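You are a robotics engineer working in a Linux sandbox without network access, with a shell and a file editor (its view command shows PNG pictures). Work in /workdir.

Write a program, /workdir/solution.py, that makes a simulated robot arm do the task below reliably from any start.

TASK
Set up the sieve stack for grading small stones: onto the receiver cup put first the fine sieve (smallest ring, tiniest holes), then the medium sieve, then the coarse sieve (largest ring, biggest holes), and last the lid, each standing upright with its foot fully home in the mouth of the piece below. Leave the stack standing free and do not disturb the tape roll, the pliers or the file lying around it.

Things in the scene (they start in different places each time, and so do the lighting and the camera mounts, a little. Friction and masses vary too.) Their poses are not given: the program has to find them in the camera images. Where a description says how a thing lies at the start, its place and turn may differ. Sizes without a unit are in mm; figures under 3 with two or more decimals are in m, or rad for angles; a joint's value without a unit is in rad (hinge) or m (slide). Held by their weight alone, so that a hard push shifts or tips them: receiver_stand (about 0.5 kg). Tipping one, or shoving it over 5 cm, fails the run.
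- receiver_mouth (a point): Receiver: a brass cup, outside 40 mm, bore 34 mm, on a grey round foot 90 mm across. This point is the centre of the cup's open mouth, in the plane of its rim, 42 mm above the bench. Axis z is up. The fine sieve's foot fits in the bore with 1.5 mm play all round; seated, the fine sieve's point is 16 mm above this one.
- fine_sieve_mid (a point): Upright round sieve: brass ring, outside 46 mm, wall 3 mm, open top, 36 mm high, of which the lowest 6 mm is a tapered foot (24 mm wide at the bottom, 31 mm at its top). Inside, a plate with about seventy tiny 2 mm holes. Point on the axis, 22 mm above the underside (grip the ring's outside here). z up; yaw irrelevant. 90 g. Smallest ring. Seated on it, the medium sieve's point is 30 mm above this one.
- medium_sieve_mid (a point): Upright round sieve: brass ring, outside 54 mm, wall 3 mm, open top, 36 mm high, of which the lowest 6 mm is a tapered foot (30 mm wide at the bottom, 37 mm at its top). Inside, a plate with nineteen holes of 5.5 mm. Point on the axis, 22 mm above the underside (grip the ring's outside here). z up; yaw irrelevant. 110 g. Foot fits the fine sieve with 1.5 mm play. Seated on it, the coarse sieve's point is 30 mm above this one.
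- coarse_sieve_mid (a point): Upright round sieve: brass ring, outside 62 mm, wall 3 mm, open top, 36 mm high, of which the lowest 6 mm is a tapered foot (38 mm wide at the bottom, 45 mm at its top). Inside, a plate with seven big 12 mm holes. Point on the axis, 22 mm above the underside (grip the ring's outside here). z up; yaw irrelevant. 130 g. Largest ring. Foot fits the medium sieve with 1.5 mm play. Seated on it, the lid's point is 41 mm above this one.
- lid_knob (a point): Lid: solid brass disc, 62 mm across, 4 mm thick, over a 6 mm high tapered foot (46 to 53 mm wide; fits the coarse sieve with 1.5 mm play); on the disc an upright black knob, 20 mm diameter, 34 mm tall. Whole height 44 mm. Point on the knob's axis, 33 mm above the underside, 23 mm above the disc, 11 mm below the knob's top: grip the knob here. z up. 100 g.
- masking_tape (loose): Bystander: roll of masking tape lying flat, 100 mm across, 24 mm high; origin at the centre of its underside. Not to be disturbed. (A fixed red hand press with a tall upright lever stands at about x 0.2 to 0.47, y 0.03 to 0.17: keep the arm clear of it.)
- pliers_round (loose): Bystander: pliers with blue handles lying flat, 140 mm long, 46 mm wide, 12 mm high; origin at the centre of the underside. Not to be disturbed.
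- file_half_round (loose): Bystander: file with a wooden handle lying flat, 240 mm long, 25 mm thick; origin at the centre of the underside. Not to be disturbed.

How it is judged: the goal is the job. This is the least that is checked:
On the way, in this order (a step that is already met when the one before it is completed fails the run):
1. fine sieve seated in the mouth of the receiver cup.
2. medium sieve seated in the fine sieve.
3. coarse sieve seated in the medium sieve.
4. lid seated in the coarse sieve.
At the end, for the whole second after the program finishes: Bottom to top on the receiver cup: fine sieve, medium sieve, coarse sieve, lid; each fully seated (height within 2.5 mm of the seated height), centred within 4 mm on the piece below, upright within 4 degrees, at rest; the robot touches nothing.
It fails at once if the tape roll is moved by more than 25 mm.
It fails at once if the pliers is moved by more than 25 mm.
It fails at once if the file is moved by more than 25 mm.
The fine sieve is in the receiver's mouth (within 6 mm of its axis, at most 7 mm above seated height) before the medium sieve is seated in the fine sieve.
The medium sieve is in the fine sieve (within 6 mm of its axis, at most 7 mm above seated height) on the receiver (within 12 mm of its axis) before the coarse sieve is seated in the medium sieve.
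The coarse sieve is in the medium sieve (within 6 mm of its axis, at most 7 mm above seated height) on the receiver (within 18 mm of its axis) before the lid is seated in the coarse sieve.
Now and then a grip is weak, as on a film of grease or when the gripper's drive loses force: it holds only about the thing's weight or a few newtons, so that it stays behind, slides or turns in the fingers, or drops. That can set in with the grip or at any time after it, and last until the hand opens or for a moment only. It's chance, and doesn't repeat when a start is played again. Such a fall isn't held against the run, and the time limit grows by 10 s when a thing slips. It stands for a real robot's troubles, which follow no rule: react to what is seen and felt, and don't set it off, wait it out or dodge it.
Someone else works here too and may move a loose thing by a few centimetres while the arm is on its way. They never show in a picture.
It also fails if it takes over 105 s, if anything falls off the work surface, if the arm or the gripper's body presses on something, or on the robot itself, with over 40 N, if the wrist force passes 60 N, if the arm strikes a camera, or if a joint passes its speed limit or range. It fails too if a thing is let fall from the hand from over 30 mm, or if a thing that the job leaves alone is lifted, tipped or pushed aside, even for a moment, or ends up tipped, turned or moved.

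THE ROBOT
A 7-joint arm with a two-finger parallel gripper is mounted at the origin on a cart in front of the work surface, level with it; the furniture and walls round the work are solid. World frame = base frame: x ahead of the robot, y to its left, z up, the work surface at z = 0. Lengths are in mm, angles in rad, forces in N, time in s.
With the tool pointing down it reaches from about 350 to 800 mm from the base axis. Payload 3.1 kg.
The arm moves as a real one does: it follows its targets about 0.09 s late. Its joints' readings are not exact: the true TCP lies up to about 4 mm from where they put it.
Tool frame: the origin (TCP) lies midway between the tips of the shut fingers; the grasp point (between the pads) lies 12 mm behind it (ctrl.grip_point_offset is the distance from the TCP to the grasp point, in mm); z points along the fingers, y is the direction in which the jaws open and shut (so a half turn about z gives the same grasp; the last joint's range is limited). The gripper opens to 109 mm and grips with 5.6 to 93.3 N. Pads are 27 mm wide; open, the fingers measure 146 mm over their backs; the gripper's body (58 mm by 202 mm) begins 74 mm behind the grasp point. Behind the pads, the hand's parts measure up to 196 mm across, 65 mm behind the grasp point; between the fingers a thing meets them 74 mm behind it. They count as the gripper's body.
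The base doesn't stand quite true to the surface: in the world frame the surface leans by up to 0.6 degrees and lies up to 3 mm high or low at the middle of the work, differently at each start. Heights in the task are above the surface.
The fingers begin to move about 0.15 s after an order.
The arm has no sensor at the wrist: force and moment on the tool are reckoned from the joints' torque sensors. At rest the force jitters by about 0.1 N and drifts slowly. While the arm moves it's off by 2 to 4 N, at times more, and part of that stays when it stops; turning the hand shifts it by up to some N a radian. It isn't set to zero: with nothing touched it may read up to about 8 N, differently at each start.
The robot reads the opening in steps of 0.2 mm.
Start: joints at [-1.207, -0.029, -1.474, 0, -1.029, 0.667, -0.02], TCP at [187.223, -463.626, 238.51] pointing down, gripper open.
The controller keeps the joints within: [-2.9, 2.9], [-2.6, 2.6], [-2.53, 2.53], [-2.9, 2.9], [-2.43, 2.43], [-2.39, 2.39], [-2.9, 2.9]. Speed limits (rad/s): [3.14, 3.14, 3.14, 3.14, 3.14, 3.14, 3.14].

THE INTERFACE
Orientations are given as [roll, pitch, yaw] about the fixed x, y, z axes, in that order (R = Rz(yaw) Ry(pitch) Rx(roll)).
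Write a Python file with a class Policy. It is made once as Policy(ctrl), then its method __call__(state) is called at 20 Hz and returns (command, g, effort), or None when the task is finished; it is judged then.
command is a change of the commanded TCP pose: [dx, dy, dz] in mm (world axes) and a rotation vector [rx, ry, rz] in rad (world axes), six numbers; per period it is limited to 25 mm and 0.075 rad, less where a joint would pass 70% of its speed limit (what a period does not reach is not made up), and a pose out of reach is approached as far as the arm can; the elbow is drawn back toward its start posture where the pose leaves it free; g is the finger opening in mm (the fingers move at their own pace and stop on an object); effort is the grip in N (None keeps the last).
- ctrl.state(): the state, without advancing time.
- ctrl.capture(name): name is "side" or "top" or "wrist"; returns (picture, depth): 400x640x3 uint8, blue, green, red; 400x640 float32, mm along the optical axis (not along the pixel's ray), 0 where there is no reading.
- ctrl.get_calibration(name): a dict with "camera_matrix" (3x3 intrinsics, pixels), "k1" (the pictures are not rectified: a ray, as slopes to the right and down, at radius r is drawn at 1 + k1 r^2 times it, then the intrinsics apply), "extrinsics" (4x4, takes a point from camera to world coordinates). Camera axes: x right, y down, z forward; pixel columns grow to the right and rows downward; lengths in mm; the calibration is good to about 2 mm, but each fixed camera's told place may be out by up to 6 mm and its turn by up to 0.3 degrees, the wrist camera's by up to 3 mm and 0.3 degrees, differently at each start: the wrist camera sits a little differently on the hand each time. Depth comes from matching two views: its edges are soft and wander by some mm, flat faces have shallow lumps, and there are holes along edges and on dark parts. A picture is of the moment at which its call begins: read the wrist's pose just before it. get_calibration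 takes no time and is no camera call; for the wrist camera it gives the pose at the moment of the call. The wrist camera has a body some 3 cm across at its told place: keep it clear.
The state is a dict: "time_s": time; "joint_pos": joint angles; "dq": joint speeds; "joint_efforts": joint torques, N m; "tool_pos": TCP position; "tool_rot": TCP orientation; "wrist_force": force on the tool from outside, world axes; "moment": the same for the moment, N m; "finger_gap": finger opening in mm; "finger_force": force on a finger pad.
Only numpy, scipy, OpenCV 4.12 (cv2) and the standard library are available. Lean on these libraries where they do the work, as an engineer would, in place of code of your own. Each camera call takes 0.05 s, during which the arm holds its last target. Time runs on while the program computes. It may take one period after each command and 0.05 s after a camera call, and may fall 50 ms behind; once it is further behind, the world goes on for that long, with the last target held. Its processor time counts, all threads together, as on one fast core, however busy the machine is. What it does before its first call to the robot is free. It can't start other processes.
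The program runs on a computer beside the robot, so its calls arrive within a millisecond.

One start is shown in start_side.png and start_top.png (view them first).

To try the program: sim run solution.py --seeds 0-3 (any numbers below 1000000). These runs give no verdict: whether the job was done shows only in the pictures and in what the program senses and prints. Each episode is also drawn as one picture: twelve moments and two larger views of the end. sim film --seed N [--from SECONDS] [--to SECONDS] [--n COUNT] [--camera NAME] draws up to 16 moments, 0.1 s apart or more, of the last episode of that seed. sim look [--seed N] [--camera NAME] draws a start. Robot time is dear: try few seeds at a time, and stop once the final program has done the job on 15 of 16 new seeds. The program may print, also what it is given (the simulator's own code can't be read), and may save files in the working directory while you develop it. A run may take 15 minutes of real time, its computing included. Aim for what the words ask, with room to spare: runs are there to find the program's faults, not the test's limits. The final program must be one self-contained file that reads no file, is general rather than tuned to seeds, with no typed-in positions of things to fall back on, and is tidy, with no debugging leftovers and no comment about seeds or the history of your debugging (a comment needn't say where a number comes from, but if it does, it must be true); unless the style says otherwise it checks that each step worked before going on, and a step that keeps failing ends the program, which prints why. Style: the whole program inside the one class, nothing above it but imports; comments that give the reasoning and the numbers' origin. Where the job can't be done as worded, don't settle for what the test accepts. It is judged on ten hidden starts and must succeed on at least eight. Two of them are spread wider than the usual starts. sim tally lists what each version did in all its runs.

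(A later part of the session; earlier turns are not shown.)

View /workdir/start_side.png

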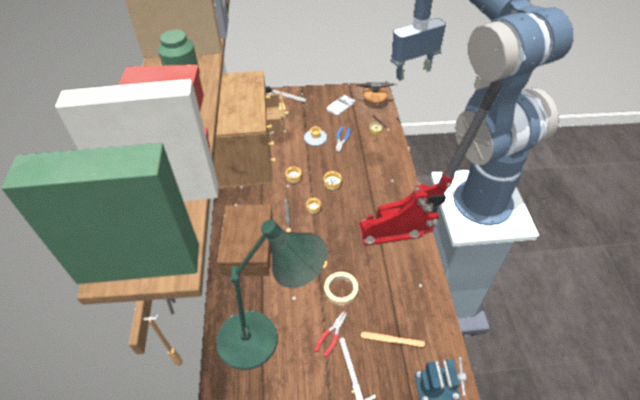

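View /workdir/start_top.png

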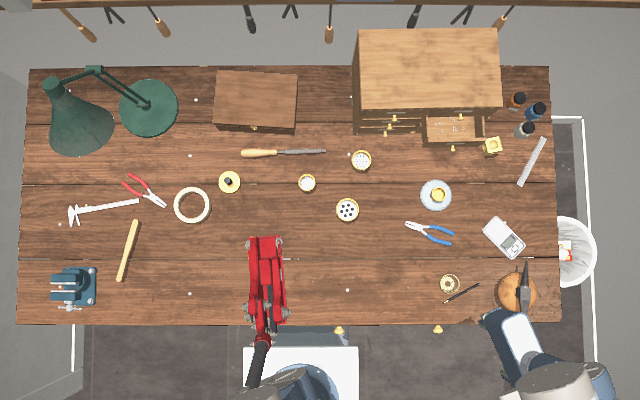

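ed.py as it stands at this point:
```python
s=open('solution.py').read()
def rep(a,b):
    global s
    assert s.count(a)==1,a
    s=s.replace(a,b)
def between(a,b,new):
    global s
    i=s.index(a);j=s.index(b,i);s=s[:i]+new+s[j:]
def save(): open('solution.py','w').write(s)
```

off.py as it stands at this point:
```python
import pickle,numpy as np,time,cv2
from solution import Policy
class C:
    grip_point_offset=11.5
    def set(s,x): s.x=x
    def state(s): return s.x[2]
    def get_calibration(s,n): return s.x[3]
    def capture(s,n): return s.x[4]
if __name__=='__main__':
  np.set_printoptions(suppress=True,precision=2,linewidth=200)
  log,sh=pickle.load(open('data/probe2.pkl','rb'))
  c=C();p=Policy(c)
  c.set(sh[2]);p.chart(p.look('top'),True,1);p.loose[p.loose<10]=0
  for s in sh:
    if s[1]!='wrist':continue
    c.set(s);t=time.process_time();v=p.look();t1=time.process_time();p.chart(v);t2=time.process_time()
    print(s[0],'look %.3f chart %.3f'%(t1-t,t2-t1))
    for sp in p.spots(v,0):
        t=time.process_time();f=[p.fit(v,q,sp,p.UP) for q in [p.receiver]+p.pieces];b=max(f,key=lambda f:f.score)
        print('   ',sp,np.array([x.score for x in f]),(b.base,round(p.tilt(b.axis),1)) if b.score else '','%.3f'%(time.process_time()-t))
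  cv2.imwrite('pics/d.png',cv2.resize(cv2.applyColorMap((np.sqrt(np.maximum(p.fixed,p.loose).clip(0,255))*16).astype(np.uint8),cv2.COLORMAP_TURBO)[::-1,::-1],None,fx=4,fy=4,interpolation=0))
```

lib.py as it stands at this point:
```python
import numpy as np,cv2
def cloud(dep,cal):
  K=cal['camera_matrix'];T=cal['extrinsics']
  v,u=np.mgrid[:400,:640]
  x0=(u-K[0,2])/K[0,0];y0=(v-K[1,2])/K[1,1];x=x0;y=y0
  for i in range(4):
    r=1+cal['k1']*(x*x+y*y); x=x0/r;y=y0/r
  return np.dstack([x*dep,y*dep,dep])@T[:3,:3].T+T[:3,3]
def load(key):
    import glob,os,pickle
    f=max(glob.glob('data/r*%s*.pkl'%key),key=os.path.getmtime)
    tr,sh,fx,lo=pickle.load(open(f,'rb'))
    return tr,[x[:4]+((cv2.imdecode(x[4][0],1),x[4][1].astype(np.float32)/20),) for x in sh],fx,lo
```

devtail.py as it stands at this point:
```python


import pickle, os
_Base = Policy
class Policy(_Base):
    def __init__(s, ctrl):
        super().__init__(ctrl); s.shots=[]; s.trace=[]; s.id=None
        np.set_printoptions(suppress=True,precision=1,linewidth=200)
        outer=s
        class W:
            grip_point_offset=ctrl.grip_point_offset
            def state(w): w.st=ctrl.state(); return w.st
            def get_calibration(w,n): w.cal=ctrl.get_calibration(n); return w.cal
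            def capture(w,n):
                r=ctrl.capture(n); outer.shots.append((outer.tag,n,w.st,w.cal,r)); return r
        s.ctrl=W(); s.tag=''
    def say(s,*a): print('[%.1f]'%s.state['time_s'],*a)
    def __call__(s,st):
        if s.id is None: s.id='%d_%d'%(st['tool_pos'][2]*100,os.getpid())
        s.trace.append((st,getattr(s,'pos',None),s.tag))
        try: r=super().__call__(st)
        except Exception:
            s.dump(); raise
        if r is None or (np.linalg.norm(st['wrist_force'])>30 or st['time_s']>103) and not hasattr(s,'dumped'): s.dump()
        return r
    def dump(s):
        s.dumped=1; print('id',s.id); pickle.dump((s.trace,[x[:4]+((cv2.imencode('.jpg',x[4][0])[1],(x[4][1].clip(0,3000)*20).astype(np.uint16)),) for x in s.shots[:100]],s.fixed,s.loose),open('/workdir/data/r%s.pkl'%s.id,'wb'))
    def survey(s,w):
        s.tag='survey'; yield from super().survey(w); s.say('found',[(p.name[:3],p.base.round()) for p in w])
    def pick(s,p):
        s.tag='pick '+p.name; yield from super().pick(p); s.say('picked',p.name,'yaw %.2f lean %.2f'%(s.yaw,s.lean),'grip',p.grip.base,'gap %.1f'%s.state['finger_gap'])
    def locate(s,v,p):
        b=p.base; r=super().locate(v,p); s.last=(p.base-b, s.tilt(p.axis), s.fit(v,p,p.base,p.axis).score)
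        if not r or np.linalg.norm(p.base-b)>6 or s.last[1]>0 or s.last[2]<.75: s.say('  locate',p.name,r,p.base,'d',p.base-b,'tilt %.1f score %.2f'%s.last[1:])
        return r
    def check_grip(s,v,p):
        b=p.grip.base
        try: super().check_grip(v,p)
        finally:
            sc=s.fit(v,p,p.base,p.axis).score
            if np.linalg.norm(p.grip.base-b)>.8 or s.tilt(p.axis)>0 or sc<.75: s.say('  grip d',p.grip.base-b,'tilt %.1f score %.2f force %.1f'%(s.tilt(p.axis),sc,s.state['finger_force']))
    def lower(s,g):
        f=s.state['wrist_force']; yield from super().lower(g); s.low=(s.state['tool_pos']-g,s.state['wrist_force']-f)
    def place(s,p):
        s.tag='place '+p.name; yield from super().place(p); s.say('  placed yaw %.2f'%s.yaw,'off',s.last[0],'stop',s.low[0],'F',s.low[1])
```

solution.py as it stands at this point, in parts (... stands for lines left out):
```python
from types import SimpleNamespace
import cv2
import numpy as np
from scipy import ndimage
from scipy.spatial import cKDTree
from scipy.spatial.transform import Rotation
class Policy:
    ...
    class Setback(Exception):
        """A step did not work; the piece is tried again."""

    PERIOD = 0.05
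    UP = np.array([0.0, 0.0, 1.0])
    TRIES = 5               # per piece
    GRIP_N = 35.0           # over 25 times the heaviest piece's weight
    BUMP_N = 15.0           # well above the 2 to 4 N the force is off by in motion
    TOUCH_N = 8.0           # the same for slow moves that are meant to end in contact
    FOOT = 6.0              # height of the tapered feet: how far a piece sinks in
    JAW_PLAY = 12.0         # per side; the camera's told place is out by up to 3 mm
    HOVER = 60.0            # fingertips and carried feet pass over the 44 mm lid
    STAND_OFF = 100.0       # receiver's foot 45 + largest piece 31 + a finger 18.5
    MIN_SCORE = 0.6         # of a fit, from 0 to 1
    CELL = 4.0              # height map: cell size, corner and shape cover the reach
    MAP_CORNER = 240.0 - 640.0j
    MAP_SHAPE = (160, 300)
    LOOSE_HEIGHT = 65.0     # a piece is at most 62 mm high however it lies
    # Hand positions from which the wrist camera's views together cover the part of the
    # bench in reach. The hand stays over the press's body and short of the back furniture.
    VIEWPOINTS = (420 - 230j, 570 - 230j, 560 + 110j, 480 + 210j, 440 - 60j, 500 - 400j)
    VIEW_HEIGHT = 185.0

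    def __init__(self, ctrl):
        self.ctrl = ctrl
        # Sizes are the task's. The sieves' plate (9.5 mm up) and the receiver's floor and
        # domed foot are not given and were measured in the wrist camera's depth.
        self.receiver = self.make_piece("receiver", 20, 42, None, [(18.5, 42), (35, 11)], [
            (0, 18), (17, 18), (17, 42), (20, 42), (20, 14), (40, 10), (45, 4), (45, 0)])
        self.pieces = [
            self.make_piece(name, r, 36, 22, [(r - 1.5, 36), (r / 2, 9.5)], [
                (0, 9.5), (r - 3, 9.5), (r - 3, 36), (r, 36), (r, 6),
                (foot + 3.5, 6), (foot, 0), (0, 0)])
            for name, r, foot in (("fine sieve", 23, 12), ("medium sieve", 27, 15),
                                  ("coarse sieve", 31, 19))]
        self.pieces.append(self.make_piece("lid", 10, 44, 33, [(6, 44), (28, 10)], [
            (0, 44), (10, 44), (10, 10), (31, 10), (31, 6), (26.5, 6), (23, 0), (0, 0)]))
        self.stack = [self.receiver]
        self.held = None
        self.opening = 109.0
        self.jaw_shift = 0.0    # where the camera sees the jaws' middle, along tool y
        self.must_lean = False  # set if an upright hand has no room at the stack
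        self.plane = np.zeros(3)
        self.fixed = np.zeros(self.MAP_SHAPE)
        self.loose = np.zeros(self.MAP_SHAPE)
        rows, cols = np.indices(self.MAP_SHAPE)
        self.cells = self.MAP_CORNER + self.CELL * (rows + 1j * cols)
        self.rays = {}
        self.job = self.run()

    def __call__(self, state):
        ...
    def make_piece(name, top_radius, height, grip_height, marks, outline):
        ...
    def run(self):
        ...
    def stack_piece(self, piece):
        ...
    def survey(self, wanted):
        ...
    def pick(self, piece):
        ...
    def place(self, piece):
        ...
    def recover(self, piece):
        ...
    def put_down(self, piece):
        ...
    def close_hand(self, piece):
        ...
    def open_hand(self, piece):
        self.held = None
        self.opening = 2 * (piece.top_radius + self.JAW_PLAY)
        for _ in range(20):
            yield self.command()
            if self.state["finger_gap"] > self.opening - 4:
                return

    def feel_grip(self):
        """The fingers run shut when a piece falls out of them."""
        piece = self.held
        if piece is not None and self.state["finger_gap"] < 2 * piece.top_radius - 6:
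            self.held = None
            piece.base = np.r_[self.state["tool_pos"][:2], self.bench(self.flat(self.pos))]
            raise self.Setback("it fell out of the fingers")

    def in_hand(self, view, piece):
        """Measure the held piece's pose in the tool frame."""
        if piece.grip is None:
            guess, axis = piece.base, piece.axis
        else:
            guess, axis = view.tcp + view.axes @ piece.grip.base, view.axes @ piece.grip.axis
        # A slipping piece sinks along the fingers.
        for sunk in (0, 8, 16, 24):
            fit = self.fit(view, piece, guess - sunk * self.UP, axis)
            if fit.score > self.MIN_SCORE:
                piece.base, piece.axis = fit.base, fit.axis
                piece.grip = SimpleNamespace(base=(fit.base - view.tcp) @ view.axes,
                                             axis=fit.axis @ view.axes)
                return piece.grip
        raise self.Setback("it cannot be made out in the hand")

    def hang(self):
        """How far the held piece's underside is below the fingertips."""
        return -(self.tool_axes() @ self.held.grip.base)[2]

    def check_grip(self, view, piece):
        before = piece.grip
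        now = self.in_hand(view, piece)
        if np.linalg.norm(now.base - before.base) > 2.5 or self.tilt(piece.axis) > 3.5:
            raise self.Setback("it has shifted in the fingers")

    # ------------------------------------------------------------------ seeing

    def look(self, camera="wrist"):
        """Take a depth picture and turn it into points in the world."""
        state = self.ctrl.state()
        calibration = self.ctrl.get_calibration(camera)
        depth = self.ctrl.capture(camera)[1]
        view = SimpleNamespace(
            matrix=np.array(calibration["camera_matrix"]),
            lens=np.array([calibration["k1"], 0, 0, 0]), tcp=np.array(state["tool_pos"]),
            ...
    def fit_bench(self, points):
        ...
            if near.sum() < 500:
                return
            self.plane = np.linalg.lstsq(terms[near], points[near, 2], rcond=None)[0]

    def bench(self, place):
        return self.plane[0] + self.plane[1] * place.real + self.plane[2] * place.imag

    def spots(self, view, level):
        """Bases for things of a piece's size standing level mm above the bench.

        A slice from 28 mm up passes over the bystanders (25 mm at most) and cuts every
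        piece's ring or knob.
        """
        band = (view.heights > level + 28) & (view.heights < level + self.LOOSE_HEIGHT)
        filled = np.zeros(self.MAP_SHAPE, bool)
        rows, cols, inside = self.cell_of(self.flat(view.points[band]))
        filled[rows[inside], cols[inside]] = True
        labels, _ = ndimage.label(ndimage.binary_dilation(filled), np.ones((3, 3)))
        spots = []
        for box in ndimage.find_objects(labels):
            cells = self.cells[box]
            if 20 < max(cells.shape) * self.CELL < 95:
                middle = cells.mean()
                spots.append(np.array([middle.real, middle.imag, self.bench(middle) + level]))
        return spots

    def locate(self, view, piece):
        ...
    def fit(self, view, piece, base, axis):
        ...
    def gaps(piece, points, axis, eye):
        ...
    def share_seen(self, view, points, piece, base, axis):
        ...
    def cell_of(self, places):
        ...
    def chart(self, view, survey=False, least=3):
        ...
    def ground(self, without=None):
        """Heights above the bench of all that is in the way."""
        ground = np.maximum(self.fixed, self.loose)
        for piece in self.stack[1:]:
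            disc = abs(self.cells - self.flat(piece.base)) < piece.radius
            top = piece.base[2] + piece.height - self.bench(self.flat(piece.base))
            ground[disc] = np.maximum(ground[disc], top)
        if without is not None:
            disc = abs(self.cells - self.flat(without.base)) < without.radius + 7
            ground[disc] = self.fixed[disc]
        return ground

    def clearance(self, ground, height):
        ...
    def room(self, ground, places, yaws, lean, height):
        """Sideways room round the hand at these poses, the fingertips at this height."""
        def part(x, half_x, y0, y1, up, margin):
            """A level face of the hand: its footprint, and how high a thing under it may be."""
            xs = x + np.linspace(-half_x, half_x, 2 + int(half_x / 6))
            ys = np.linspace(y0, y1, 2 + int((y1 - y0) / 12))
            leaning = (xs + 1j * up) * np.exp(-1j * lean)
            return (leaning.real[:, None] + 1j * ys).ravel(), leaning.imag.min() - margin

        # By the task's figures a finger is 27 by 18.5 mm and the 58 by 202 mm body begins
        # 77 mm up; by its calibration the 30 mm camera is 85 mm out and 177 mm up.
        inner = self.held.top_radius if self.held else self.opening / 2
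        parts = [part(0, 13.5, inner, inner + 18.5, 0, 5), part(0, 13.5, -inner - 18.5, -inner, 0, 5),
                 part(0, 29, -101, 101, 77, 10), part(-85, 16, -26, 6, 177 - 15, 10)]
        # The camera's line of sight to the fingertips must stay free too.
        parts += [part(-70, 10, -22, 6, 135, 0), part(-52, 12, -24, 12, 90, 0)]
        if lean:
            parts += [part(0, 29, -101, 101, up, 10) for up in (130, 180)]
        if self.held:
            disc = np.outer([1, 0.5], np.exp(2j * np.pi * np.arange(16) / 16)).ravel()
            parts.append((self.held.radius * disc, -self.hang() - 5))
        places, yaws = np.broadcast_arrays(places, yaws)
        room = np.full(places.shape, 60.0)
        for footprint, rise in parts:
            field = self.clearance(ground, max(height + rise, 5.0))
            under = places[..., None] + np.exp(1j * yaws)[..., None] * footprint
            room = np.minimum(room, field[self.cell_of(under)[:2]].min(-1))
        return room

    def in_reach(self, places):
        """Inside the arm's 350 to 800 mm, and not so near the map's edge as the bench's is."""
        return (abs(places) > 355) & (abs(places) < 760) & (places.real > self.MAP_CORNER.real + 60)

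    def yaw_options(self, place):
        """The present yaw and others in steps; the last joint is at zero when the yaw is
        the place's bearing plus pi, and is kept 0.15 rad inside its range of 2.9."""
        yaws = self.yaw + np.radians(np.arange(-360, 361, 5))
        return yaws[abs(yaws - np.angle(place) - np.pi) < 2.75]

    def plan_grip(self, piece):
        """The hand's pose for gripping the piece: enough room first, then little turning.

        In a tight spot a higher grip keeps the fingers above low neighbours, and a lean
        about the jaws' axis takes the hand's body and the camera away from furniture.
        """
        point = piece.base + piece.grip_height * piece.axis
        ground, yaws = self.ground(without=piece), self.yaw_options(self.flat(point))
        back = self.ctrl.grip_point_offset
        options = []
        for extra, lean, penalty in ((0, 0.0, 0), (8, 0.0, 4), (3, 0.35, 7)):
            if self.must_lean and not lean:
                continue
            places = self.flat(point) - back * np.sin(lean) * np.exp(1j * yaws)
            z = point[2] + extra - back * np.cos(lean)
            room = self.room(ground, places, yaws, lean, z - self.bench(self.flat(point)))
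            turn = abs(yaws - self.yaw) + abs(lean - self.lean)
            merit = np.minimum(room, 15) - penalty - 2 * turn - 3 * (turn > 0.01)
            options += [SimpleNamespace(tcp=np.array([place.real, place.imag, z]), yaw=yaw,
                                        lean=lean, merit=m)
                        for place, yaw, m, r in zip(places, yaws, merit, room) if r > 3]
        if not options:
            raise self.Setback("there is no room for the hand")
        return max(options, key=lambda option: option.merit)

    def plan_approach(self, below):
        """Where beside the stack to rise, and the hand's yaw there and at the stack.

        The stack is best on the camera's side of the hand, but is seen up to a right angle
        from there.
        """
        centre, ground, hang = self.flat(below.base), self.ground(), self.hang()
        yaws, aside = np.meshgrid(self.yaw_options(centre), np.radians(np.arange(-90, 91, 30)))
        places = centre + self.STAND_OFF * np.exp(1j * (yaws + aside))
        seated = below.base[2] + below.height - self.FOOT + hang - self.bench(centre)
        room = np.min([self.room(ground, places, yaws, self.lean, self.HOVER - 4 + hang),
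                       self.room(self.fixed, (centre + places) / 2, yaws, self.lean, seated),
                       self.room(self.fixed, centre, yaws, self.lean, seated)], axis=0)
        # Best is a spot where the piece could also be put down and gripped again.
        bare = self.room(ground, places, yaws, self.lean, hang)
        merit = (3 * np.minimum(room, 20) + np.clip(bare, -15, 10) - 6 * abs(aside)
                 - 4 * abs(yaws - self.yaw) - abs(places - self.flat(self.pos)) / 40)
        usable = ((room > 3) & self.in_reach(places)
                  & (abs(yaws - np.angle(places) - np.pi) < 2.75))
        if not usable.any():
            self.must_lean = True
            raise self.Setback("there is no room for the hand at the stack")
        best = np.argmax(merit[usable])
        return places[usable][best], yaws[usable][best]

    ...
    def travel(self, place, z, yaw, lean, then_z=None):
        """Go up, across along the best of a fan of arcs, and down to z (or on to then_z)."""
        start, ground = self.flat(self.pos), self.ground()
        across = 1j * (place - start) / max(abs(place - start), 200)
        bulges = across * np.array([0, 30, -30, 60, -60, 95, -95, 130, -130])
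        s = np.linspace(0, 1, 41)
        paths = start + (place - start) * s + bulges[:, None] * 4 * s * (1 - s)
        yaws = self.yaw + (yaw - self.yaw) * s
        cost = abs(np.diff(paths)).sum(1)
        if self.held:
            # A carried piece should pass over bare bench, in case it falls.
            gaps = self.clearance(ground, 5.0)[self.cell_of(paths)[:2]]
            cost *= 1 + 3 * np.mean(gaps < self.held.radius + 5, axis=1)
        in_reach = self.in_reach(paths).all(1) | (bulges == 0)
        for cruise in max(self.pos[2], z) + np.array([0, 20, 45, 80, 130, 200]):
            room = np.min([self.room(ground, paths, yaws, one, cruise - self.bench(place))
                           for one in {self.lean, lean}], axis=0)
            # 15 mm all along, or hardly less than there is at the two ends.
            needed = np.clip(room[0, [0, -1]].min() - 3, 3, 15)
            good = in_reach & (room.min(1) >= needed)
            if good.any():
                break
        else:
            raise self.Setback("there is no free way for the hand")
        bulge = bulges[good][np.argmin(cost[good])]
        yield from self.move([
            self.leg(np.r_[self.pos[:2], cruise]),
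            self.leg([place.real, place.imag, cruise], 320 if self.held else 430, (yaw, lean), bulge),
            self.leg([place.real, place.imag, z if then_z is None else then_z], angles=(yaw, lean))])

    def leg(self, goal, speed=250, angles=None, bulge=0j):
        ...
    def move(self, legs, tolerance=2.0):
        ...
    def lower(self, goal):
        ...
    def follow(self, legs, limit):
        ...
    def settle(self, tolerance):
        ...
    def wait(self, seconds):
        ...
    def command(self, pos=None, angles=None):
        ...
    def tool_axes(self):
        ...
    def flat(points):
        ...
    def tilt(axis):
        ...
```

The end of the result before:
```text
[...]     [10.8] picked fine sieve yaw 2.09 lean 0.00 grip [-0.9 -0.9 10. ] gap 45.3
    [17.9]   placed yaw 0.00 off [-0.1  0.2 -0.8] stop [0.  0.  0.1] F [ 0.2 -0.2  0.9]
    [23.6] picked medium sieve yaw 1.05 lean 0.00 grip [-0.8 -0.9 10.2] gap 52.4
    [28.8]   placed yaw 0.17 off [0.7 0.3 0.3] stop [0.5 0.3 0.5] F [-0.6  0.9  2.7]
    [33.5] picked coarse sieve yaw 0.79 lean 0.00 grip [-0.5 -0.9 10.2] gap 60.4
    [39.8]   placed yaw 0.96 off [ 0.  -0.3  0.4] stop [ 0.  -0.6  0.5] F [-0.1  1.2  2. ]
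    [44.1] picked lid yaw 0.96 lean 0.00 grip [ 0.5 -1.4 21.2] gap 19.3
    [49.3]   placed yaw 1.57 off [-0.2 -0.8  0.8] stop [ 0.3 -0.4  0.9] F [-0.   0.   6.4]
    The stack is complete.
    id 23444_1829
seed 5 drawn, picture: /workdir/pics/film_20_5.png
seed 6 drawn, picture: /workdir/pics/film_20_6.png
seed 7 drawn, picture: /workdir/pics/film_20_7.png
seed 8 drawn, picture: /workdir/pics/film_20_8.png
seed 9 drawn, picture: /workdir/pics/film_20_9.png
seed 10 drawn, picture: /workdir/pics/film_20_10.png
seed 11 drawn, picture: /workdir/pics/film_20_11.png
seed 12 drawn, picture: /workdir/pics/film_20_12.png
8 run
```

```bash
cd /workdir; python3 - <<'E'
import pickle,glob,numpy as np
np.set_printoptions(suppress=True,precision=1,linewidth=200)
lev=np.linspace([205,88,270],[141,85,630],40)
def gap(q):
    c,s=np.cos(q[0]),np.sin(q[0]);r=lev[:,0]*c+lev[:,1]*s;l=-lev[:,0]*s+lev[:,1]*c;P=np.c_[r,l,lev[:,2]]
    a1=q[1];a2=a1-q[2];E=np.array([296*np.sin(a1),366+296*np.cos(a1)]);W=E+429*np.array([np.sin(a2),np.cos(a2)])
    def cap(a,b,R):
        a=np.array(a);b=np.array(b);t=np.clip((P-a)@(b-a)/((b-a)@(b-a)),0,1);return np.linalg.norm(P-a-t[:,None]*(b-a),axis=1)-R-15
    el=np.maximum(np.hypot(r-E[0],lev[:,2]-E[1])-72,abs(l-102)-102)-15
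    g=np.min([el,cap([0,120,366],[E[0],120,E[1]],35),cap([E[0],30,E[1]],[W[0],30,W[1]],42)],0)
    return g.min(),g[lev[:,0]>=195].min()
for f in sorted(glob.glob('data/r*.pkl')):
    tr=pickle.load(open(f,'rb'))[0];F=np.array([t[0]['wrist_force'] for t in tr]);g=np.array([gap(t[0]['joint_pos']) for t in tr]);q=np.array([t[0]['joint_pos'] for t in tr])
    d=max(np.linalg.norm(F[k:]-F[:-k],axis=1).max() for k in range(1,60,3))
    print(f,'max dF %.1f'%d,'overlap share %.2f'%(g[:,0]<0).mean(),'start gap %.0f'%g[0,0],'min gap to x>=195 part %.0f'%g[:,1].min(),'|q7|max %.2f'%abs(q[:,6]).max())
# grip poses seen so far
for f in sorted(glob.glob('data/r*.pkl'))[:6]:
    tr=pickle.load(open(f,'rb'))[0];prev=0
    for st,p,tag in tr:
        if st['finger_force']>20 and prev<=20: print(st['tool_pos'][:2].round(),'%.0f'%gap(st['joint_pos'])[0],end=' | ')
        prev=st['finger_force']
    print()
E
sed -n 60,260p solution.py
```

```text
data/r22867_1747.pkl max dF 10.7 overlap share 0.70 start gap -48 min gap to x>=195 part 52 |q7|max 1.86
data/r22870_1625.pkl max dF 12.0 overlap share 0.48 start gap -48 min gap to x>=195 part 52 |q7|max 1.46
data/r22870_1806.pkl max dF 13.0 overlap share 0.82 start gap -48 min gap to x>=195 part 52 |q7|max 0.53
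data/r22872_1624.pkl max dF 10.7 overlap share 0.53 start gap -48 min gap to x>=195 part 52 |q7|max 1.83
data/r22872_1741.pkl max dF 12.7 overlap share 0.49 start gap -48 min gap to x>=195 part 52 |q7|max 1.55
data/r22874_1743.pkl max dF 12.4 overlap share 0.61 start gap -48 min gap to x>=195 part 52 |q7|max 2.41
data/r22874_1798.pkl max dF 10.3 overlap share 0.49 start gap -48 min gap to x>=195 part 52 |q7|max 0.87
data/r23444_1814.pkl max dF 10.6 overlap share 0.51 start gap -48 min gap to x>=195 part 52 |q7|max 1.96
data/r23444_1829.pkl max dF 9.4 overlap share 0.93 start gap -48 min gap to x>=195 part 52 |q7|max 2.64
data/r23450_1745.pkl max dF 10.2 overlap share 0.85 start gap -48 min gap to x>=195 part 52 |q7|max 2.76
[578. -27.] -62 | [548. 102.] -27 | [547. 102.] -27 | [ 641. -314.] -55 | [ 385. -192.] 19 | 
[572.  61.] -47 | [ 593. -286.] -21 | [563. -61.] -56 | [ 589. -200.] -53 | 
[599. 125.] -69 | [549.  16.] -31 | [595. -43.] -79 | [ 376. -234.] -10 | [446. -89.] 27 | 
[665.  86.] -63 | [ 617. -180.] -43 | [ 404. -381.] -31 | [644. -82.] -58 | 
[558. -32.] -45 | [603. 104.] -70 | [ 590. -260.] -26 | [ 631. -136.] -52 | 
[ 441. -200.] -27 | [ 612. -116.] -64 | [ 609. -116.] -66 | [ 613. -116.] -65 | [575. 255.] -49 | [ 643. -188.] -42 | 
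        self.stack = [self.receiver]
        self.held = None
        self.opening = 109.0
        self.jaw_shift = 0.0    # where the camera sees the jaws' middle, along tool y
        self.must_lean = False  # set if an upright hand has no room at the stack
        self.plane = np.zeros(3)
        self.fixed = np.zeros(self.MAP_SHAPE)
        self.loose = np.zeros(self.MAP_SHAPE)
        rows, cols = np.indices(self.MAP_SHAPE)
        self.cells = self.MAP_CORNER + self.CELL * (rows + 1j * cols)
        self.rays = {}
        self.job = self.run()

    def __call__(self, state):
        self.state = state
        return next(self.job, None)

    @staticmethod
    def make_piece(name, top_radius, height, grip_height, marks, outline):
        """marks: (radius, height) of circles on the faces that tell the piece from others.
        outline: (radius, height) of its corners, from the top of the axis round to the foot.
        """
        outline = np.array(outline, float)
        angle = np.linspace(0, 2 * np.pi, 24, endpoint=False)
        marks = np.array([[(r * np.cos(a), r * np.sin(a), z) for a in angle] for r, z in marks])
        return SimpleNamespace(name=name, top_radius=top_radius, height=height,
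                               grip_height=grip_height, marks=marks, outline=outline,
                               radius=outline[:, 0].max(), base=None, axis=None, grip=None)

    # ------------------------------------------------------------------ the job

    def run(self):
        self.pos = np.array(self.state["tool_pos"], float)
        self.yaw, self.lean = self.state["tool_rot"][2] % (2 * np.pi), 0.0
        try:
            # The top camera shows the furniture, but its depth has lumps of up to 10 mm.
            self.chart(self.look("top"), survey=True, least=1)
            self.loose[self.loose < 10] = 0
            yield from self.survey([self.receiver] + self.pieces)
            for piece in self.pieces:
                yield from self.stack_piece(piece)
        except self.Setback as reason:
            print(f"Stopped: {reason}.")
            return
        print("The stack is complete.")

    def stack_piece(self, piece):
        for _ in range(self.TRIES):
            try:
                yield from self.pick(piece)
                yield from self.place(piece)
                self.stack.append(piece)
                return
            except self.Setback as reason:
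                print(f"{self.state['time_s']:.1f} s, {piece.name}: {reason}.")
                yield from self.recover(piece)
        raise self.Setback(f"the {piece.name} was not seated in {self.TRIES} tries")

    def survey(self, wanted):
        """Map the bench from above and find the wanted pieces."""
        best = {piece.name: self.MIN_SCORE for piece in wanted}
        missing = set(best)
        for n, place in enumerate(self.VIEWPOINTS):
            # The first three views are needed for the map; the others only fill gaps.
            if n >= 3 and not missing:
                break
            yield from self.travel(place, self.VIEW_HEIGHT, np.pi, 0.0)
            view = self.look()
            self.chart(view, survey=len(self.stack) == 1)
            for spot in self.spots(view, 0.0):
                fits = [self.fit(view, piece, spot, self.UP) for piece in wanted]
                fit, piece = max(zip(fits, wanted), key=lambda pair: pair[0].score)
                if fit.score > best[piece.name]:
                    best[piece.name] = fit.score
                    piece.base, piece.axis = fit.base, fit.axis
                    missing.discard(piece.name)
        if missing:
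            raise self.Setback("could not find the " + " or the ".join(sorted(missing)))

    def pick(self, piece):
        """Grip the piece, lift it and check that it came along."""
        self.opening = 2 * (piece.top_radius + self.JAW_PLAY)
        grip = self.plan_grip(piece)
        for _ in range(4):
            # The piece or a neighbour may have been moved: go down only once a look
            # from right above agrees with the plan.
            aim = self.flat(grip.tcp)
            hover = max(piece.base[2], self.bench(aim)) + self.HOVER
            yield from self.travel(aim, hover, grip.yaw, grip.lean)
            view = self.look()
            self.chart(view)
            if not self.locate(view, piece):
                raise self.Setback("it is not where it was last seen")
            grip = self.plan_grip(piece)
            if abs(self.flat(grip.tcp) - aim) < 10 and np.allclose(
                    (grip.yaw, grip.lean), (self.yaw, self.lean)):
                break
        else:
            raise self.Setback("it keeps moving")
        target = grip.tcp - self.jaw_shift * self.tool_axes()[:, 1]
        yield from self.move([self.leg(np.r_[target[:2], self.pos[2]]),
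                              self.leg(target, speed=90)])
        seen = piece.base
        if not self.locate(self.look(), piece) or np.linalg.norm(piece.base - seen) > 6:
            raise self.Setback("it is not between the fingers")

        yield from self.close_hand(piece)
        self.loose[abs(self.cells - self.flat(piece.base)) < piece.radius + 8] = 0
        gripped = self.in_hand(self.look(), piece)
        self.jaw_shift = gripped.base[1]
        yield from self.move([self.leg(self.pos + (self.HOVER - 4) * self.UP)])
        self.check_grip(self.look(), piece)

    def place(self, piece):
        """Carry the piece to the stack, seat it, let go and check the result."""
        below = self.stack[-1]
        for _ in range(3):
            # Stay low until beside the stack, its mouth in the camera's view: should the
            # piece slip, it has a short way down to bare bench and lands on its foot.
            seen = self.flat(below.base)
            beside, yaw = self.plan_approach(below)
            low = self.bench(beside) + self.HOVER - 4 + self.hang()
            high = max(low, below.base[2] + below.height + 10 + self.hang())
            yield from self.travel(beside, low, yaw, self.lean, then_z=high)
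            view = self.look()
            self.check_grip(view, piece)
            if not self.locate(view, below):
                raise self.Setback(f"the {below.name} is not in sight")
            if abs(self.flat(below.base) - seen) < 15:
                break
            self.chart(view)

        seat = below.base + (below.height - self.FOOT) * self.UP
        target = seat - self.tool_axes() @ piece.grip.base
        yield from self.move([self.leg(target + (self.FOOT + 10) * self.UP)], tolerance=0.7)
        self.check_grip(self.look(), piece)
        # The taper finds the mouth from 5 mm off; a piece stopped higher than the 2.5 mm
        # that count as seated is standing on the rim and is not let go.
        yield from self.lower(target)
        if self.pos[2] - target[2] > 2.5:
            raise self.Setback("its foot did not go in")
        yield from self.open_hand(piece)
        piece.base, piece.axis = seat, self.UP
        yield from self.move([self.leg(self.pos + (self.HOVER - 10) * self.UP)])

        # Limits: inside the task's 4 mm, 2.5 mm and 4 degrees, outside the 1.5 mm of play.
        if not self.locate(self.look(), piece):
            raise self.Setback("it is not on the stack")
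        off = piece.base - seat
        if abs(self.flat(off)) > 3.2 or abs(off[2]) > 2.0 or self.tilt(piece.axis) > 3.0:
            raise self.Setback(f"it is not seated (off by {off.round(1)} mm)")

    def recover(self, piece):
        """Get back to an empty hand and a known place of the piece."""
        if self.held is not None:
            try:
                yield from self.put_down(piece)
            except self.Setback as reason:
                print(f"{self.state['time_s']:.1f} s, {piece.name}: {reason}.")
        yield from self.open_hand(piece)
        # From 130 mm up the camera sees about 15 cm round the spot under the hand.
        here = self.flat(self.pos)
        yield from self.move([self.leg(np.r_[self.pos[:2],
                                             max(self.pos[2] + 30, self.bench(here) + 130)])])
        view = self.look()
        self.chart(view)
        if not self.locate(view, piece):
            yield from self.survey([piece])

    def put_down(self, piece):
        """Stand a badly held piece on the nearest bare bench, to be gripped afresh."""
        ground = self.ground()
        bare = (self.clearance(ground, 5.0) > piece.radius + 10) & self.in_reach(self.cells)
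        options = self.cells[bare & (abs(self.cells - self.flat(self.pos)) < 200)]
        options = options[self.room(ground, options, self.yaw, self.lean, 10.0) > 6]
        if not len(options):
            raise self.Setback("there is no room to put it down")
        spot = options[np.argmin(abs(options - self.flat(self.pos)))]
        if abs(spot - self.flat(self.pos)) > 8:
            yield from self.move([self.leg(self.pos + 10 * self.UP)])
            yield from self.travel(spot, self.pos[2], self.yaw, self.lean)
        # The piece may be sliding on, so it is measured again before the slow last part.
        for gap in (25, 1):
            self.in_hand(self.look(), piece)
            down = np.r_[self.pos[:2], self.bench(spot) + self.hang() + gap]
            if gap == 1:
                yield from self.lower(down)
            elif down[2] < self.pos[2]:
                yield from self.move([self.leg(down)])

    # ------------------------------------------------------------------ the grip

    def close_hand(self, piece):
        self.opening = 0.0
        for _ in range(20):
            yield self.command()
            if self.state["finger_force"] > 0.8 * self.GRIP_N:
                break
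        yield from self.wait(0.1)
        if abs(self.state["finger_gap"] - 2 * piece.top_radius) > 3:
            raise self.Setback(f"the fingers stopped at {self.state['finger_gap']:.0f} mm")
```

```bash
cd /workdir; python3 - <<'E'
import pickle,glob,numpy as np
for k,a,b in (('1747',20.2,21.4),('1806',10,11.2),('1743',19.3,21)):
    tr=pickle.load(open(glob.glob('data/r*%s*'%k)[0],'rb'))[0]
    print([(round(s['time_s'],2),round(s['finger_gap']),round(s['finger_force'])) for s,_,_ in tr if a<s['time_s']<b])
from ed import *
between("        self.receiver = self.make_piece","        self.held = None",'''        receiver = self.make_piece(0, "receiver", 20, 42, None, [(18.5, 42), (35, 11)], [
            (0, 18), (17, 18), (17, 42), (20, 42), (20, 14), (40, 10), (45, 4), (45, 0)])
        sieves = [
            self.make_piece(level, name, r, 36, 22, [(r - 1.5, 36), (r / 2, 9.5)], [
                (0, 9.5), (r - 3, 9.5), (r - 3, 36), (r, 36), (r, 6),
                (foot + 3.5, 6), (foot, 0), (0, 0)])
            for level, name, r, foot in ((1, "fine sieve", 23, 12), (2, "medium sieve", 27, 15),
                                         (3, "coarse sieve", 31, 19))]
        lid = self.make_piece(4, "lid", 10, 44, 33, [(6, 44), (28, 10)], [
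            (0, 44), (10, 44), (10, 10), (31, 10), (31, 6), (26.5, 6), (23, 0), (0, 0)])
        self.pieces = [receiver, *sieves, lid]
        self.stacked = 1        # so many pieces are in place, the receiver included
''')
rep("def make_piece(name,","def make_piece(level, name,")
between("        return SimpleNamespace(name=name","    # ------------------------------------------------------------------ the job",'''        return SimpleNamespace(level=level, name=name, top_radius=top_radius, height=height,
                               grip_height=grip_height, marks=marks, outline=outline,
                               radius=outline[:, 0].max(), base=None, axis=None, grip=None,
                               setbacks=0)

''')
between("    def run(self):","    def pick(",'''    def run(self):
        self.pos = np.array(self.state["tool_pos"], float)
        self.yaw, self.lean = self.state["tool_rot"][2] % (2 * np.pi), 0.0
        # The top camera shows the furniture, but its depth has lumps of up to 10 mm.
        self.chart(self.look("top"), survey=True, least=1)
        self.loose[self.loose < 10] = 0

        troubled = None
        while self.stacked < len(self.pieces):
            piece = troubled or self.pieces[self.stacked]
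            try:
                if troubled:
                    yield from self.recover(piece)
                    troubled = None
                elif any(one.base is None for one in self.pieces):
                    yield from self.survey()
                else:
                    yield from self.pick(piece)
                    yield from self.place(piece)
            except self.Setback as reason:
                print(f"{self.state['time_s']:.1f} s, {piece.name}: {reason}.")
                troubled = piece
                piece.setbacks += 1
                if piece.setbacks == self.TRIES:
                    print(f"Stopped after {self.TRIES} failed tries at the {piece.name}.")
                    return
        print("The stack is complete.")

    def survey(self):
        """Look down on the bench to find the pieces whose place is not known."""
        best = {piece.level: 0.0 for piece in self.pieces if piece.base is None}
        first = len(best) == len(self.pieces)
        for n, place in enumerate(self.VIEWPOINTS):
            yield from self.travel(place, self.VIEW_HEIGHT, np.pi, 0.0)
            view = self.look()
            self.chart(view, survey=first)
            for piece, fit in self.recognise(view, 0.0):
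                if fit.score > best.get(piece.level, np.inf):
                    best[piece.level] = fit.score
                    piece.base, piece.axis = fit.base, fit.axis
            # The map needs the first three views; the others only fill gaps.
            if all(best.values()) and (n >= 2 or not first):
                return
        missing = [piece.name for piece in self.pieces if piece.base is None]
        raise self.Setback(f"no upright {' or '.join(missing)} is to be seen")

''')
rep("""        yield from self.close_hand(piece)
        self.loose[abs(self.cells - self.flat(piece.base)) < piece.radius + 8] = 0
        gripped = self.in_hand(self.look(), piece)
        self.jaw_shift = gripped.base[1]
""","""        yield from self.close_hand(piece)
        if not self.measure_grip(self.look(), piece):
            raise self.Setback("it cannot be made out in the hand")
        self.held, self.jaw_shift = piece, piece.grip.base[1]
        self.loose[abs(self.cells - self.flat(piece.base)) < piece.radius + 8] = 0
""")
between("    def place(","    # ------------------------------------------------------------------ the grip",'''    def place(self, piece):
        """Carry the piece to the stack, seat it, let go and check the result."""
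        below = self.pieces[piece.level - 1]
        for _ in range(3):
            # Stay low until beside the stack, its mouth in the camera's view: should the
            # piece slip, it has a short way down to bare bench and lands on its foot.
            seen = self.flat(below.base)
            beside, yaw = self.plan_approach(below)
            low = self.bench(beside) + self.HOVER - 4 + self.hang()
            high = max(low, below.base[2] + below.height + self.OVER_RIM + self.hang())
            yield from self.travel(beside, low, yaw, self.lean, then_z=high)
            view = self.look()
            self.check_grip(view, piece)
            self.check_stack(view, below)
            if abs(self.flat(below.base) - seen) < 15:
                break
            self.chart(view)

        target = self.seat(piece) - self.tool_axes() @ piece.grip.base
        yield from self.move([self.leg(target + (self.FOOT + self.OVER_RIM) * self.UP)],
                             tolerance=0.7)
        # From here the seat is the safest place even for a piece that is slipping, so a
        # shift in the fingers is allowed for and is no reason to turn back.
        self.measure_grip(self.look(), piece)
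        target = self.seat(piece) - self.tool_axes() @ piece.grip.base
        if abs(self.flat(target - self.pos)) > 1.5:
            yield from self.move([self.leg(np.r_[target[:2], self.pos[2]])], tolerance=0.7)
        # The taper finds the mouth from 5 mm off. A piece that stops more than half its
        # foot too high is standing on the rim and is not let go.
        yield from self.lower(target)
        if self.pos[2] - target[2] > self.FOOT / 2:
            raise self.Setback("its foot did not go in")
        yield from self.open_hand(piece)
        yield from self.move([self.leg(self.pos + (self.HOVER - 10) * self.UP)])
        if not (self.locate(self.look(), piece) and self.is_seated(piece)):
            raise self.Setback("it is not seated")
        self.stacked += 1

    def seat(self, piece):
        """Where the piece's underside belongs; None while the piece below is not in place."""
        below = self.pieces[piece.level - 1]
        if 0 < piece.level <= self.stacked and below.base is not None:
            return below.base + (below.height - self.FOOT) * self.UP
        return None

    def is_seated(self, piece, sideways=3.2):
        """The limits lie inside the task's 4 mm, 2.5 mm and 4 degrees."""
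        seat = self.seat(piece)
        return (seat is not None and abs(self.flat(piece.base - seat)) < sideways
                and abs(piece.base[2] - seat[2]) < 2.0 and self.tilt(piece.axis) < 3.0)

    def check_stack(self, view, top):
        """Measure the stack's top piece; if it has been knocked off, it is to be done again."""
        found = self.locate(view, top)
        if top.level == 0 and not found:
            top.base = None
            raise self.Setback("the receiver is not in sight")
        # Its seat was measured with the hand turned otherwise, which can shift a reading
        # by twice the camera's 3 mm, so only a gross offset counts here.
        if top.level > 0 and not (found and self.is_seated(top, sideways=12.0)):
            self.stacked -= 1
            raise self.Setback(f"the {top.name} is no longer seated")

    def recover(self, piece):
        """Get back to an empty hand, and see what has become of the piece."""
        if self.held:
            yield from self.put_down(piece)
        yield from self.open_hand(piece)
        # From 130 mm up the camera sees well round the spot under the hand.
        z = max(self.pos[2] + 40, self.bench(self.flat(self.pos)) + 130)
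        yield from self.move([self.leg(np.r_[self.pos[:2], z])])
        view = self.look()
        self.chart(view)
        if not self.locate(view, piece):
            piece.base = None
        elif piece.level == self.stacked and self.is_seated(piece):
            self.stacked += 1

    def put_down(self, piece):
        """Stand a badly held piece on the nearest bare bench, to be gripped afresh."""
        ground = self.ground()
        bare = (self.clearance(ground, 5.0) > piece.radius + 10) & self.in_reach(self.cells)
        options = self.cells[bare & (abs(self.cells - self.flat(self.pos)) < 200)]
        options = options[(self.room(ground, options, self.yaw, self.lean, 10.0) > 6)
                          & self.can_turn(options, self.yaw)]
        if not len(options):
            raise self.Setback("there is no room to put it down")
        spot = options[np.argmin(abs(options - self.flat(self.pos)))]
        if abs(spot - self.flat(self.pos)) > 8:
            yield from self.move([self.leg(self.pos + (self.FOOT + 5) * self.UP)])
            yield from self.travel(spot, self.pos[2], self.yaw, self.lean)
        # The piece may slide on, by 26 mm at most before it leaves the fingers: stop that
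        # far up, measure it again and do the rest slowly.
        down = np.r_[self.pos[:2], self.bench(spot) + 1]
        if self.pos[2] > down[2] + self.hang() + 26:
            yield from self.move([self.leg(down + (self.hang() + 26) * self.UP)])
        self.measure_grip(self.look(), piece)
        yield from self.lower(down + self.hang() * self.UP)

''')
rep("""            raise self.Setback(f"the fingers stopped at {self.state['finger_gap']:.0f} mm")
        self.held, piece.grip = piece, None
""","""            raise self.Setback(f"the fingers stopped at {self.state['finger_gap']:.0f} mm")
        if self.state["finger_force"] < self.GRIP_N / 2:
            raise self.Setback("the grip is weak")
""")
between("    def feel_grip","    def hang(",'''    def feel_grip(self):
        """The fingers run shut when a piece falls out of them."""
        if self.held and self.state["finger_gap"] < 2 * self.held.top_radius - 6:
            self.held = None
            raise self.Setback("it fell out of the fingers")

    def measure_grip(self, view, piece):
        """Update the gripped piece's pose in the tool frame; False if it is not seen."""
        base, axis = piece.base, piece.axis
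        if self.held:
            base, axis = view.tcp + view.axes @ piece.grip.base, view.axes @ piece.grip.axis
        # A slipping piece sinks along the fingers.
        for sunk in (0, 8, 16, 24):
            fit = self.fit(view, piece, base - sunk * self.UP, axis)
            if fit.score > self.MIN_SCORE:
                piece.base, piece.axis = fit.base, fit.axis
                piece.grip = SimpleNamespace(base=(fit.base - view.tcp) @ view.axes,
                                             axis=fit.axis @ view.axes)
                return True
        return False

''')
between("    def check_grip","    # ------------------------------------------------------------------ seeing",'''    def check_grip(self, view, piece):
        """A firm grip repeats to within 1 mm and 2 degrees from picture to picture."""
        before = piece.grip.base
        if self.state["finger_force"] < self.GRIP_N / 2:
            raise self.Setback("the grip is weak")
        if not self.measure_grip(view, piece):
            raise self.Setback("it cannot be made out in the hand")
        if np.linalg.norm(piece.grip.base - before) > 2.5 or self.tilt(piece.axis) > 3.5:
            raise self.Setback("it has shifted in the fingers")

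''')
between("    def spots(","    def fit(",'''    def recognise(self, view, level):
        """Yield (piece, fit) for the pieces that stand about level mm above the bench.

        A slice from 28 mm up passes over the bystanders (25 mm at most) and cuts every
        piece's ring or knob. Each blob of a piece's size goes to the shape that fits best.
        """
        band = (view.heights > level + 28) & (view.heights < level + self.LOOSE_HEIGHT)
        filled = np.zeros(self.MAP_SHAPE, bool)
        rows, cols, inside = self.cell_of(self.flat(view.points[band]))
        filled[rows[inside], cols[inside]] = True
        labels, _ = ndimage.label(ndimage.binary_dilation(filled), np.ones((3, 3)))
        for box in ndimage.find_objects(labels):
            cells = self.cells[box]
            if 20 < max(cells.shape) * self.CELL < 95:
                middle = cells.mean()
                base = np.array([middle.real, middle.imag, self.bench(middle) + level])
                fits = [(piece, self.fit(view, piece, base, self.UP)) for piece in self.pieces]
                piece, fit = max(fits, key=lambda pair: pair[1].score)
                if fit.score > self.MIN_SCORE:
                    yield piece, fit

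    def locate(self, view, piece):
        """Update the piece's pose: try where it was and its seat, then all that is in view."""
        seat = self.seat(piece)
        fits = [self.fit(view, piece, base, axis)
                for base, axis in ((piece.base, piece.axis), (seat, self.UP)) if base is not None]
        if not any(fit.score > self.SURE_SCORE for fit in fits):
            levels = [0.0] if seat is None else [0.0, seat[2] - self.bench(self.flat(seat))]
            fits += [fit for level in levels for one, fit in self.recognise(view, level)
                     if one is piece]
        fits = [fit for fit in fits if fit.score > self.MIN_SCORE]
        if fits:
            best = max(fits, key=lambda fit: fit.score)
            piece.base, piece.axis = best.base, best.axis
        return bool(fits)

''')
rep("    MIN_SCORE = 0.6         # of a fit, from 0 to 1\n","""    OVER_RIM = 14.0         # a foot's clearance on the way in, in case it sinks a little
    MIN_SCORE = 0.6         # a wrong shape's fit mostly scores under 0.5,
    SURE_SCORE = 0.8        # the right one's, in full view, about 0.9
""")
rep("BUMP_N = 15.0 ","BUMP_N = 18.0 ")
rep("TRIES = 5 ","TRIES = 6 ")
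rep("""(420 - 230j, 570 - 230j, 560 + 110j, 480 + 210j, 440 - 60j, 500 - 400j)""","""(420 - 230j, 570 - 230j, 560 + 110j, 480 + 210j, 400 + 280j,
                  440 - 60j, 360 - 130j, 500 - 400j)""")
between("        ground = np.maximum(self.fixed, self.loose)","        return ground",'''        ground = np.maximum(self.fixed, self.loose)
        if without:
            disc = abs(self.cells - self.flat(without.base)) < without.radius + 7
            ground[disc] = self.fixed[disc]
        for piece in self.pieces[:self.stacked]:
            if piece.base is not None:
                place = self.flat(piece.base)
                disc = abs(self.cells - place) < piece.top_radius
                top = piece.base[2] + piece.height - self.bench(place)
                ground[disc] = np.maximum(ground[disc], top)
''')
between("    def yaw_options(","    def plan_grip",'''    @staticmethod
    def can_turn(places, yaws):
        """The last joint is at zero when the yaw is the place's bearing plus pi; it is kept
        0.15 rad inside its range of 2.9."""
        return abs(yaws - np.angle(places) - np.pi) < 2.75

    def yaw_options(self, place):
        yaws = self.yaw + np.radians(np.arange(-360, 361, 5))
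        return yaws[self.can_turn(place, yaws)]

''')
rep("""        usable = ((room > 3) & self.in_reach(places)
                  & (abs(yaws - np.angle(places) - np.pi) < 2.75))
""","""        usable = (room > 3) & self.in_reach(places) & self.can_turn(places, yaws)
""")
rep("if self.held is not None:","if self.held:")
save()
t=open('devtail.py').read()
t=t.replace("def survey(s,w):","def survey(s):").replace("super().survey(w)","super().survey()").replace("for p in w]","for p in s.pieces]").replace("p.base.round())","p.base[:2].round().astype(int).tolist())")
t=t.replace("""        b=p.base; r=super().locate(v,p); s.last""","""        b=p.base if p.base is not None else np.zeros(3); r=super().locate(v,p)
        if p.base is None: s.say('  locate none'); return r
        s.last""").replace("if not r or np.linalg.norm(p.base-b)>6 or","if not r or (np.linalg.norm(p.base-b)>6 and not s.tag.startswith('place')) or").replace("'off',s.last[0]","'off',p.base-s.seat(p)")
open('devtail.py','w').write(t)
E
cat > inject.py <<'E'


_Dev = Policy
class Policy(_Dev):
    """Fault injection: bad aim, a drop over the mouth, a false 'not seated', a false 'knocked off'."""
    done=()
    def once(s,k):
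        if k in s.done: return False
        s.done+=(k,); s.say('INJECT',k); return True
    def lower(s,g):
        p=s.held
        if p.level==1 and s.once('aim 9 mm off'):
            g=g+[0,9,0]; yield from s.move([s.leg(s.pos+[0,9,0])])
        elif p.level==2 and s.once('drop over mouth'):
            s.opening=70; yield from s.wait(.6); s.opening=0; yield from s.wait(.6); s.feel_grip()
        elif p.level==4 and s.once('aim 3.5 mm off'):
            g=g+[3.5,0,0]; yield from s.move([s.leg(s.pos+[3.5,0,0])])
        yield from super().lower(g)
    def is_seated(s,p,sideways=3.2):
        r=super().is_seated(p,sideways)
        if p.level==3 and sideways>4 and s.once('knocked off'): return False
        return r
E
cat solution.py devtail.py inject.py > devi.py; rm data/r*; sim run devi.py --seeds 13
```

```text
[(20.24, 78, 0), (20.29, 78, 0), (20.39, 78, 0), (20.44, 78, 0), (20.49, 78, 0), (20.54, 74, 0), (20.59, 65, 0), (20.64, 56, 0), (20.69, 53, 35), (20.74, 53, 35), (20.79, 53, 35), (20.89, 53, 11), (20.94, 53, 4), (20.99, 53, 3), (21.04, 53, 3), (21.09, 53, 3), (21.14, 53, 3), (21.19, 47, 0), (21.24, 27, 0), (21.29, 10, 0), (21.34, 4, 0), (21.39, 8, 0)]
[(10.02, 46, 35), (10.07, 46, 35), (10.12, 46, 35), (10.17, 46, 35), (10.22, 46, 35), (10.32, 46, 35), (10.37, 46, 35), (10.42, 46, 35), (10.47, 46, 35), (10.52, 46, 35), (10.57, 46, 35), (10.62, 46, 35), (10.67, 46, 35), (10.72, 46, 35), (10.77, 46, 35), (10.82, 46, 35), (10.87, 46, 26), (10.92, 45, 6), (10.97, 45, 6), (11.02, 37, 0), (11.07, 17, 0), (11.12, 6, 0), (11.17, 2, 0)]
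[(19.35, 65, 0), (19.4, 56, 0), (19.45, 53, 35), (19.5, 53, 35), (19.55, 53, 35), (19.65, 53, 14), (19.7, 53, 12), (19.75, 53, 12), (19.8, 53, 12), (19.85, 52, 35), (19.9, 52, 35), (19.95, 52, 35), (20.0, 52, 35), (20.05, 52, 35), (20.1, 52, 35), (20.15, 52, 35), (20.2, 52, 35), (20.25, 52, 35), (20.3, 52, 35), (20.35, 52, 35), (20.4, 52, 35), (20.55, 52, 35), (20.6, 52, 35), (20.65, 52, 35), (20.7, 52, 35), (20.75, 52, 35), (20.8, 52, 35), (20.85, 52, 35), (20.9, 52, 35), (20.95, 52, 35)]
seed 13: ran (95.82 s, 0.42 s of it while the program computed)
  peaks (forces smoothed over 0.04 s; joint_speed as a share of its limit): {'wrist_N': 17.12, 'joint_speed': 0.51}; upsets: ['fine_sieve was moved 32 mm at 1.6 s']
  printed:
    [6.1] found [('rec', [376, -314]), ('fin', [480, -128]), ('med', [687, 145]), ('coa', [665, -251]), ('lid', [569, -41])]
    [10.7] picked fine sieve yaw 3.14 lean 0.00 grip [-0.2 -2.8 10.4] gap 44.6
    [13.3] INJECT aim 9 mm off
    15.0 s, fine sieve: its foot did not go in.
    [23.9] picked fine sieve yaw 2.36 lean 0.00 grip [-0.3 -3.  18.4] gap 44.6
    [28.6]   placed yaw 1.83 off [-0.   0.2 -0.1] stop [0.3 0.3 0.1] F [ 1.2 -0.3  2.4]
    [34.0] picked medium sieve yaw 2.97 lean 0.00 grip [-0.1 -2.8 10.2] gap 53.6
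    [38.2] INJECT drop over mouth
    40.0 s, medium sieve: its foot did not go in.
    [47.8] picked medium sieve yaw 1.75 lean 0.00 grip [-0.  -2.9 10.5] gap 53.6
    [52.9]   placed yaw 2.27 off [ 0.1 -0.1  0.4] stop [0.4 0.  0.5] F [0.7 0.6 4. ]
    [57.5] picked coarse sieve yaw 3.14 lean 0.35 grip [ 7.8 -2.7 11.8] gap 61.2
    [64.0]   placed yaw 2.36 off [ 0.4 -0.3  0.4] stop [ 0.7 -0.2  0.5] F [-0.2  1.4  6.1]
    [68.5] picked lid yaw 2.36 lean 0.00 grip [-0.5 -2.7 21. ] gap 19.3
    [70.8] INJECT knocked off
    70.8 s, lid: the coarse sieve is no longer seated.
    [72.0] INJECT aim 3.5 mm off
    [79.5] picked coarse sieve yaw 2.36 lean 0.00 grip [ 0.  -2.6 10.4] gap 60.4
    [84.8]   placed yaw 1.40 off [-0.   0.3 -0.4] stop [0.2 0.3 0.1] F [-1.6 -1.3  2.4]
    [89.3] picked lid yaw 2.44 lean 0.00 grip [ 0.1 -2.5 21.5] gap 19.3
    [94.3]   placed yaw 2.44 off [ 0.2 -0.4  0.5] stop [0.4 0.1 0.5] F [0.6 0.2 3.1]
    The stack is complete.
    id 22872_1950
seed 13 drawn, picture: /workdir/pics/film_21_13.png
1 run
```

```bash
cd /workdir; python3 - <<'E'
from ed import *
between("        # The taper finds the mouth","        yield from self.open_hand(piece)\n        yield from self.move([self.leg(self.pos + (self.HOVER - 10)",'''        # The taper finds the mouth from 5 mm off. A piece that stops more than half its
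        # foot too high is standing on the rim and is not let go.
        yield from self.lower(target)
        self.measure_grip(self.look(), piece)
        if piece.base[2] - self.seat(piece)[2] > self.FOOT / 2:
            raise self.Setback("its foot did not go in")
''')
between("    @staticmethod\n    def can_turn","    def plan_grip",'''    @staticmethod
    def can_turn(places, yaws, lean):
        """Whether the arm can hold the hand so. The last joint is at zero when the yaw is the
        wrist's bearing plus pi, and is kept inside its range of 2.9, further when leaning.
        """
        # The wrist joint is 371 mm behind the fingertips (fitted to the joints' readings).
        wrist = places + 371 * np.sin(lean) * np.exp(1j * yaws)
        turned = abs(yaws - np.angle(wrist) - np.pi)
        return (turned < 2.3) & (abs(wrist) > 350) & (abs(wrist) < 760) if lean else turned < 2.75

    def yaw_options(self):
        return self.yaw + np.radians(np.arange(-330, 331, 5))

''')
rep("self.can_turn(options, self.yaw)]","self.can_turn(options, self.yaw, self.lean)]")
rep("self.yaw_options(self.flat(point))","self.yaw_options()")
rep("self.yaw_options(centre)","self.yaw_options()")
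rep("(3, 0.35, 7)):","(3, 0.35, 7), (6, 0.55, 11)):")
rep("""            turn = abs(yaws - self.yaw) + abs(lean""","""            room[~self.can_turn(places, yaws, lean)] = 0
            turn = abs(yaws - self.yaw) + abs(lean""")
rep("usable = (room > 3) & self.in_reach(places) & self.can_turn(places, yaws)","""usable = ((room > 3) & self.in_reach(places) & self.can_turn(places, yaws, self.lean)
                  & self.can_turn(centre, yaws, self.lean))""")
save()
E
cat > feas.py <<'E'
from off import *
from lib import *
from types import SimpleNamespace as N
tr,sh,fx,lo=load('1950')
c=C();p=Policy(c);p.fixed=fx;p.loose=np.where(ndimage.binary_dilation(fx>0,iterations=16)&(lo>12)&(p.cells.real<480)&(p.cells.imag>0),lo,0) if 0 else lo*((p.cells.real<480)&(abs(p.cells.imag-100)<80))
p.yaw=np.pi;p.lean=0;p.pos=np.array([500,-100,60.]);q=p.pieces[3];q.axis=p.UP;p.opening=86;r=p.pieces[0]
for x in range(740,319,-20):
    a=b=''
    for y in range(340,-481,-20):
        z=x+1j*y;d=p.clearance(p.ground(),30)[p.cell_of(np.array(z))[:2]]
        p.held=None;p.lean=0;p.must_lean=False;r.base=None;q.base=np.array([x,y,0.])
        if d<25: a+='#';b+='#';continue
        try:g=p.plan_grip(q);a+={0:'.',.35:'l',.55:'L'}[g.lean]
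        except p.Setback:a+='X'
        f=p.pieces[1];p.held=f;r.base=np.array([x,y,0.]);k='X'
        for L,ch in((0,'.'),(.35,'l')):
            p.lean=L;f.grip=N(base=np.array([0,0,-10.])@p.tool_axes())
            try:p.plan_approach(r);k=ch;break
            except p.Setback:pass
        b+=k;r.base=None
    print(x,a,' ',b)
E
sed -i '1i from scipy import ndimage' feas.py; python3 feas.py
```

```text
740 .....l#lll#######l......##################   ......#XXX#######.......##################
720 ........................LLLLL#############   ........................lXXXX#############
700 .........................LLLLLLXX#########   ..........................llllXXX#########
680 ............................llllL#########   .............................lllX#########
660 ............................lllllL#####LLL   .............................llllX#####Xl.
640 ................................llLLLLL...   .................................llllll...
620 ..........................................   ..........................................
600 ..........................................   ..........................................
580 ..........................................   ..........................................
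560 ..........................................   ..........................................
540 ..........................................   ..........................................
520 ..........................................   ..........................................
500 ..........................................   ..........................................
480 ..........................................   ...........X..............................
460 ..........#####...........................   ..........#####...........................
440 .........#######..........................   .........#######..........................
420 .........#######..........................   .........#######..........................
400 .........#######l.........................   .........#######..........................
380 .........#######l.........................   .........#######X.........................
360 .........########.........................   .........########.........................
340 ........X########.........................   .........########.........................
320 ........X########.........................   .........########.........................
```

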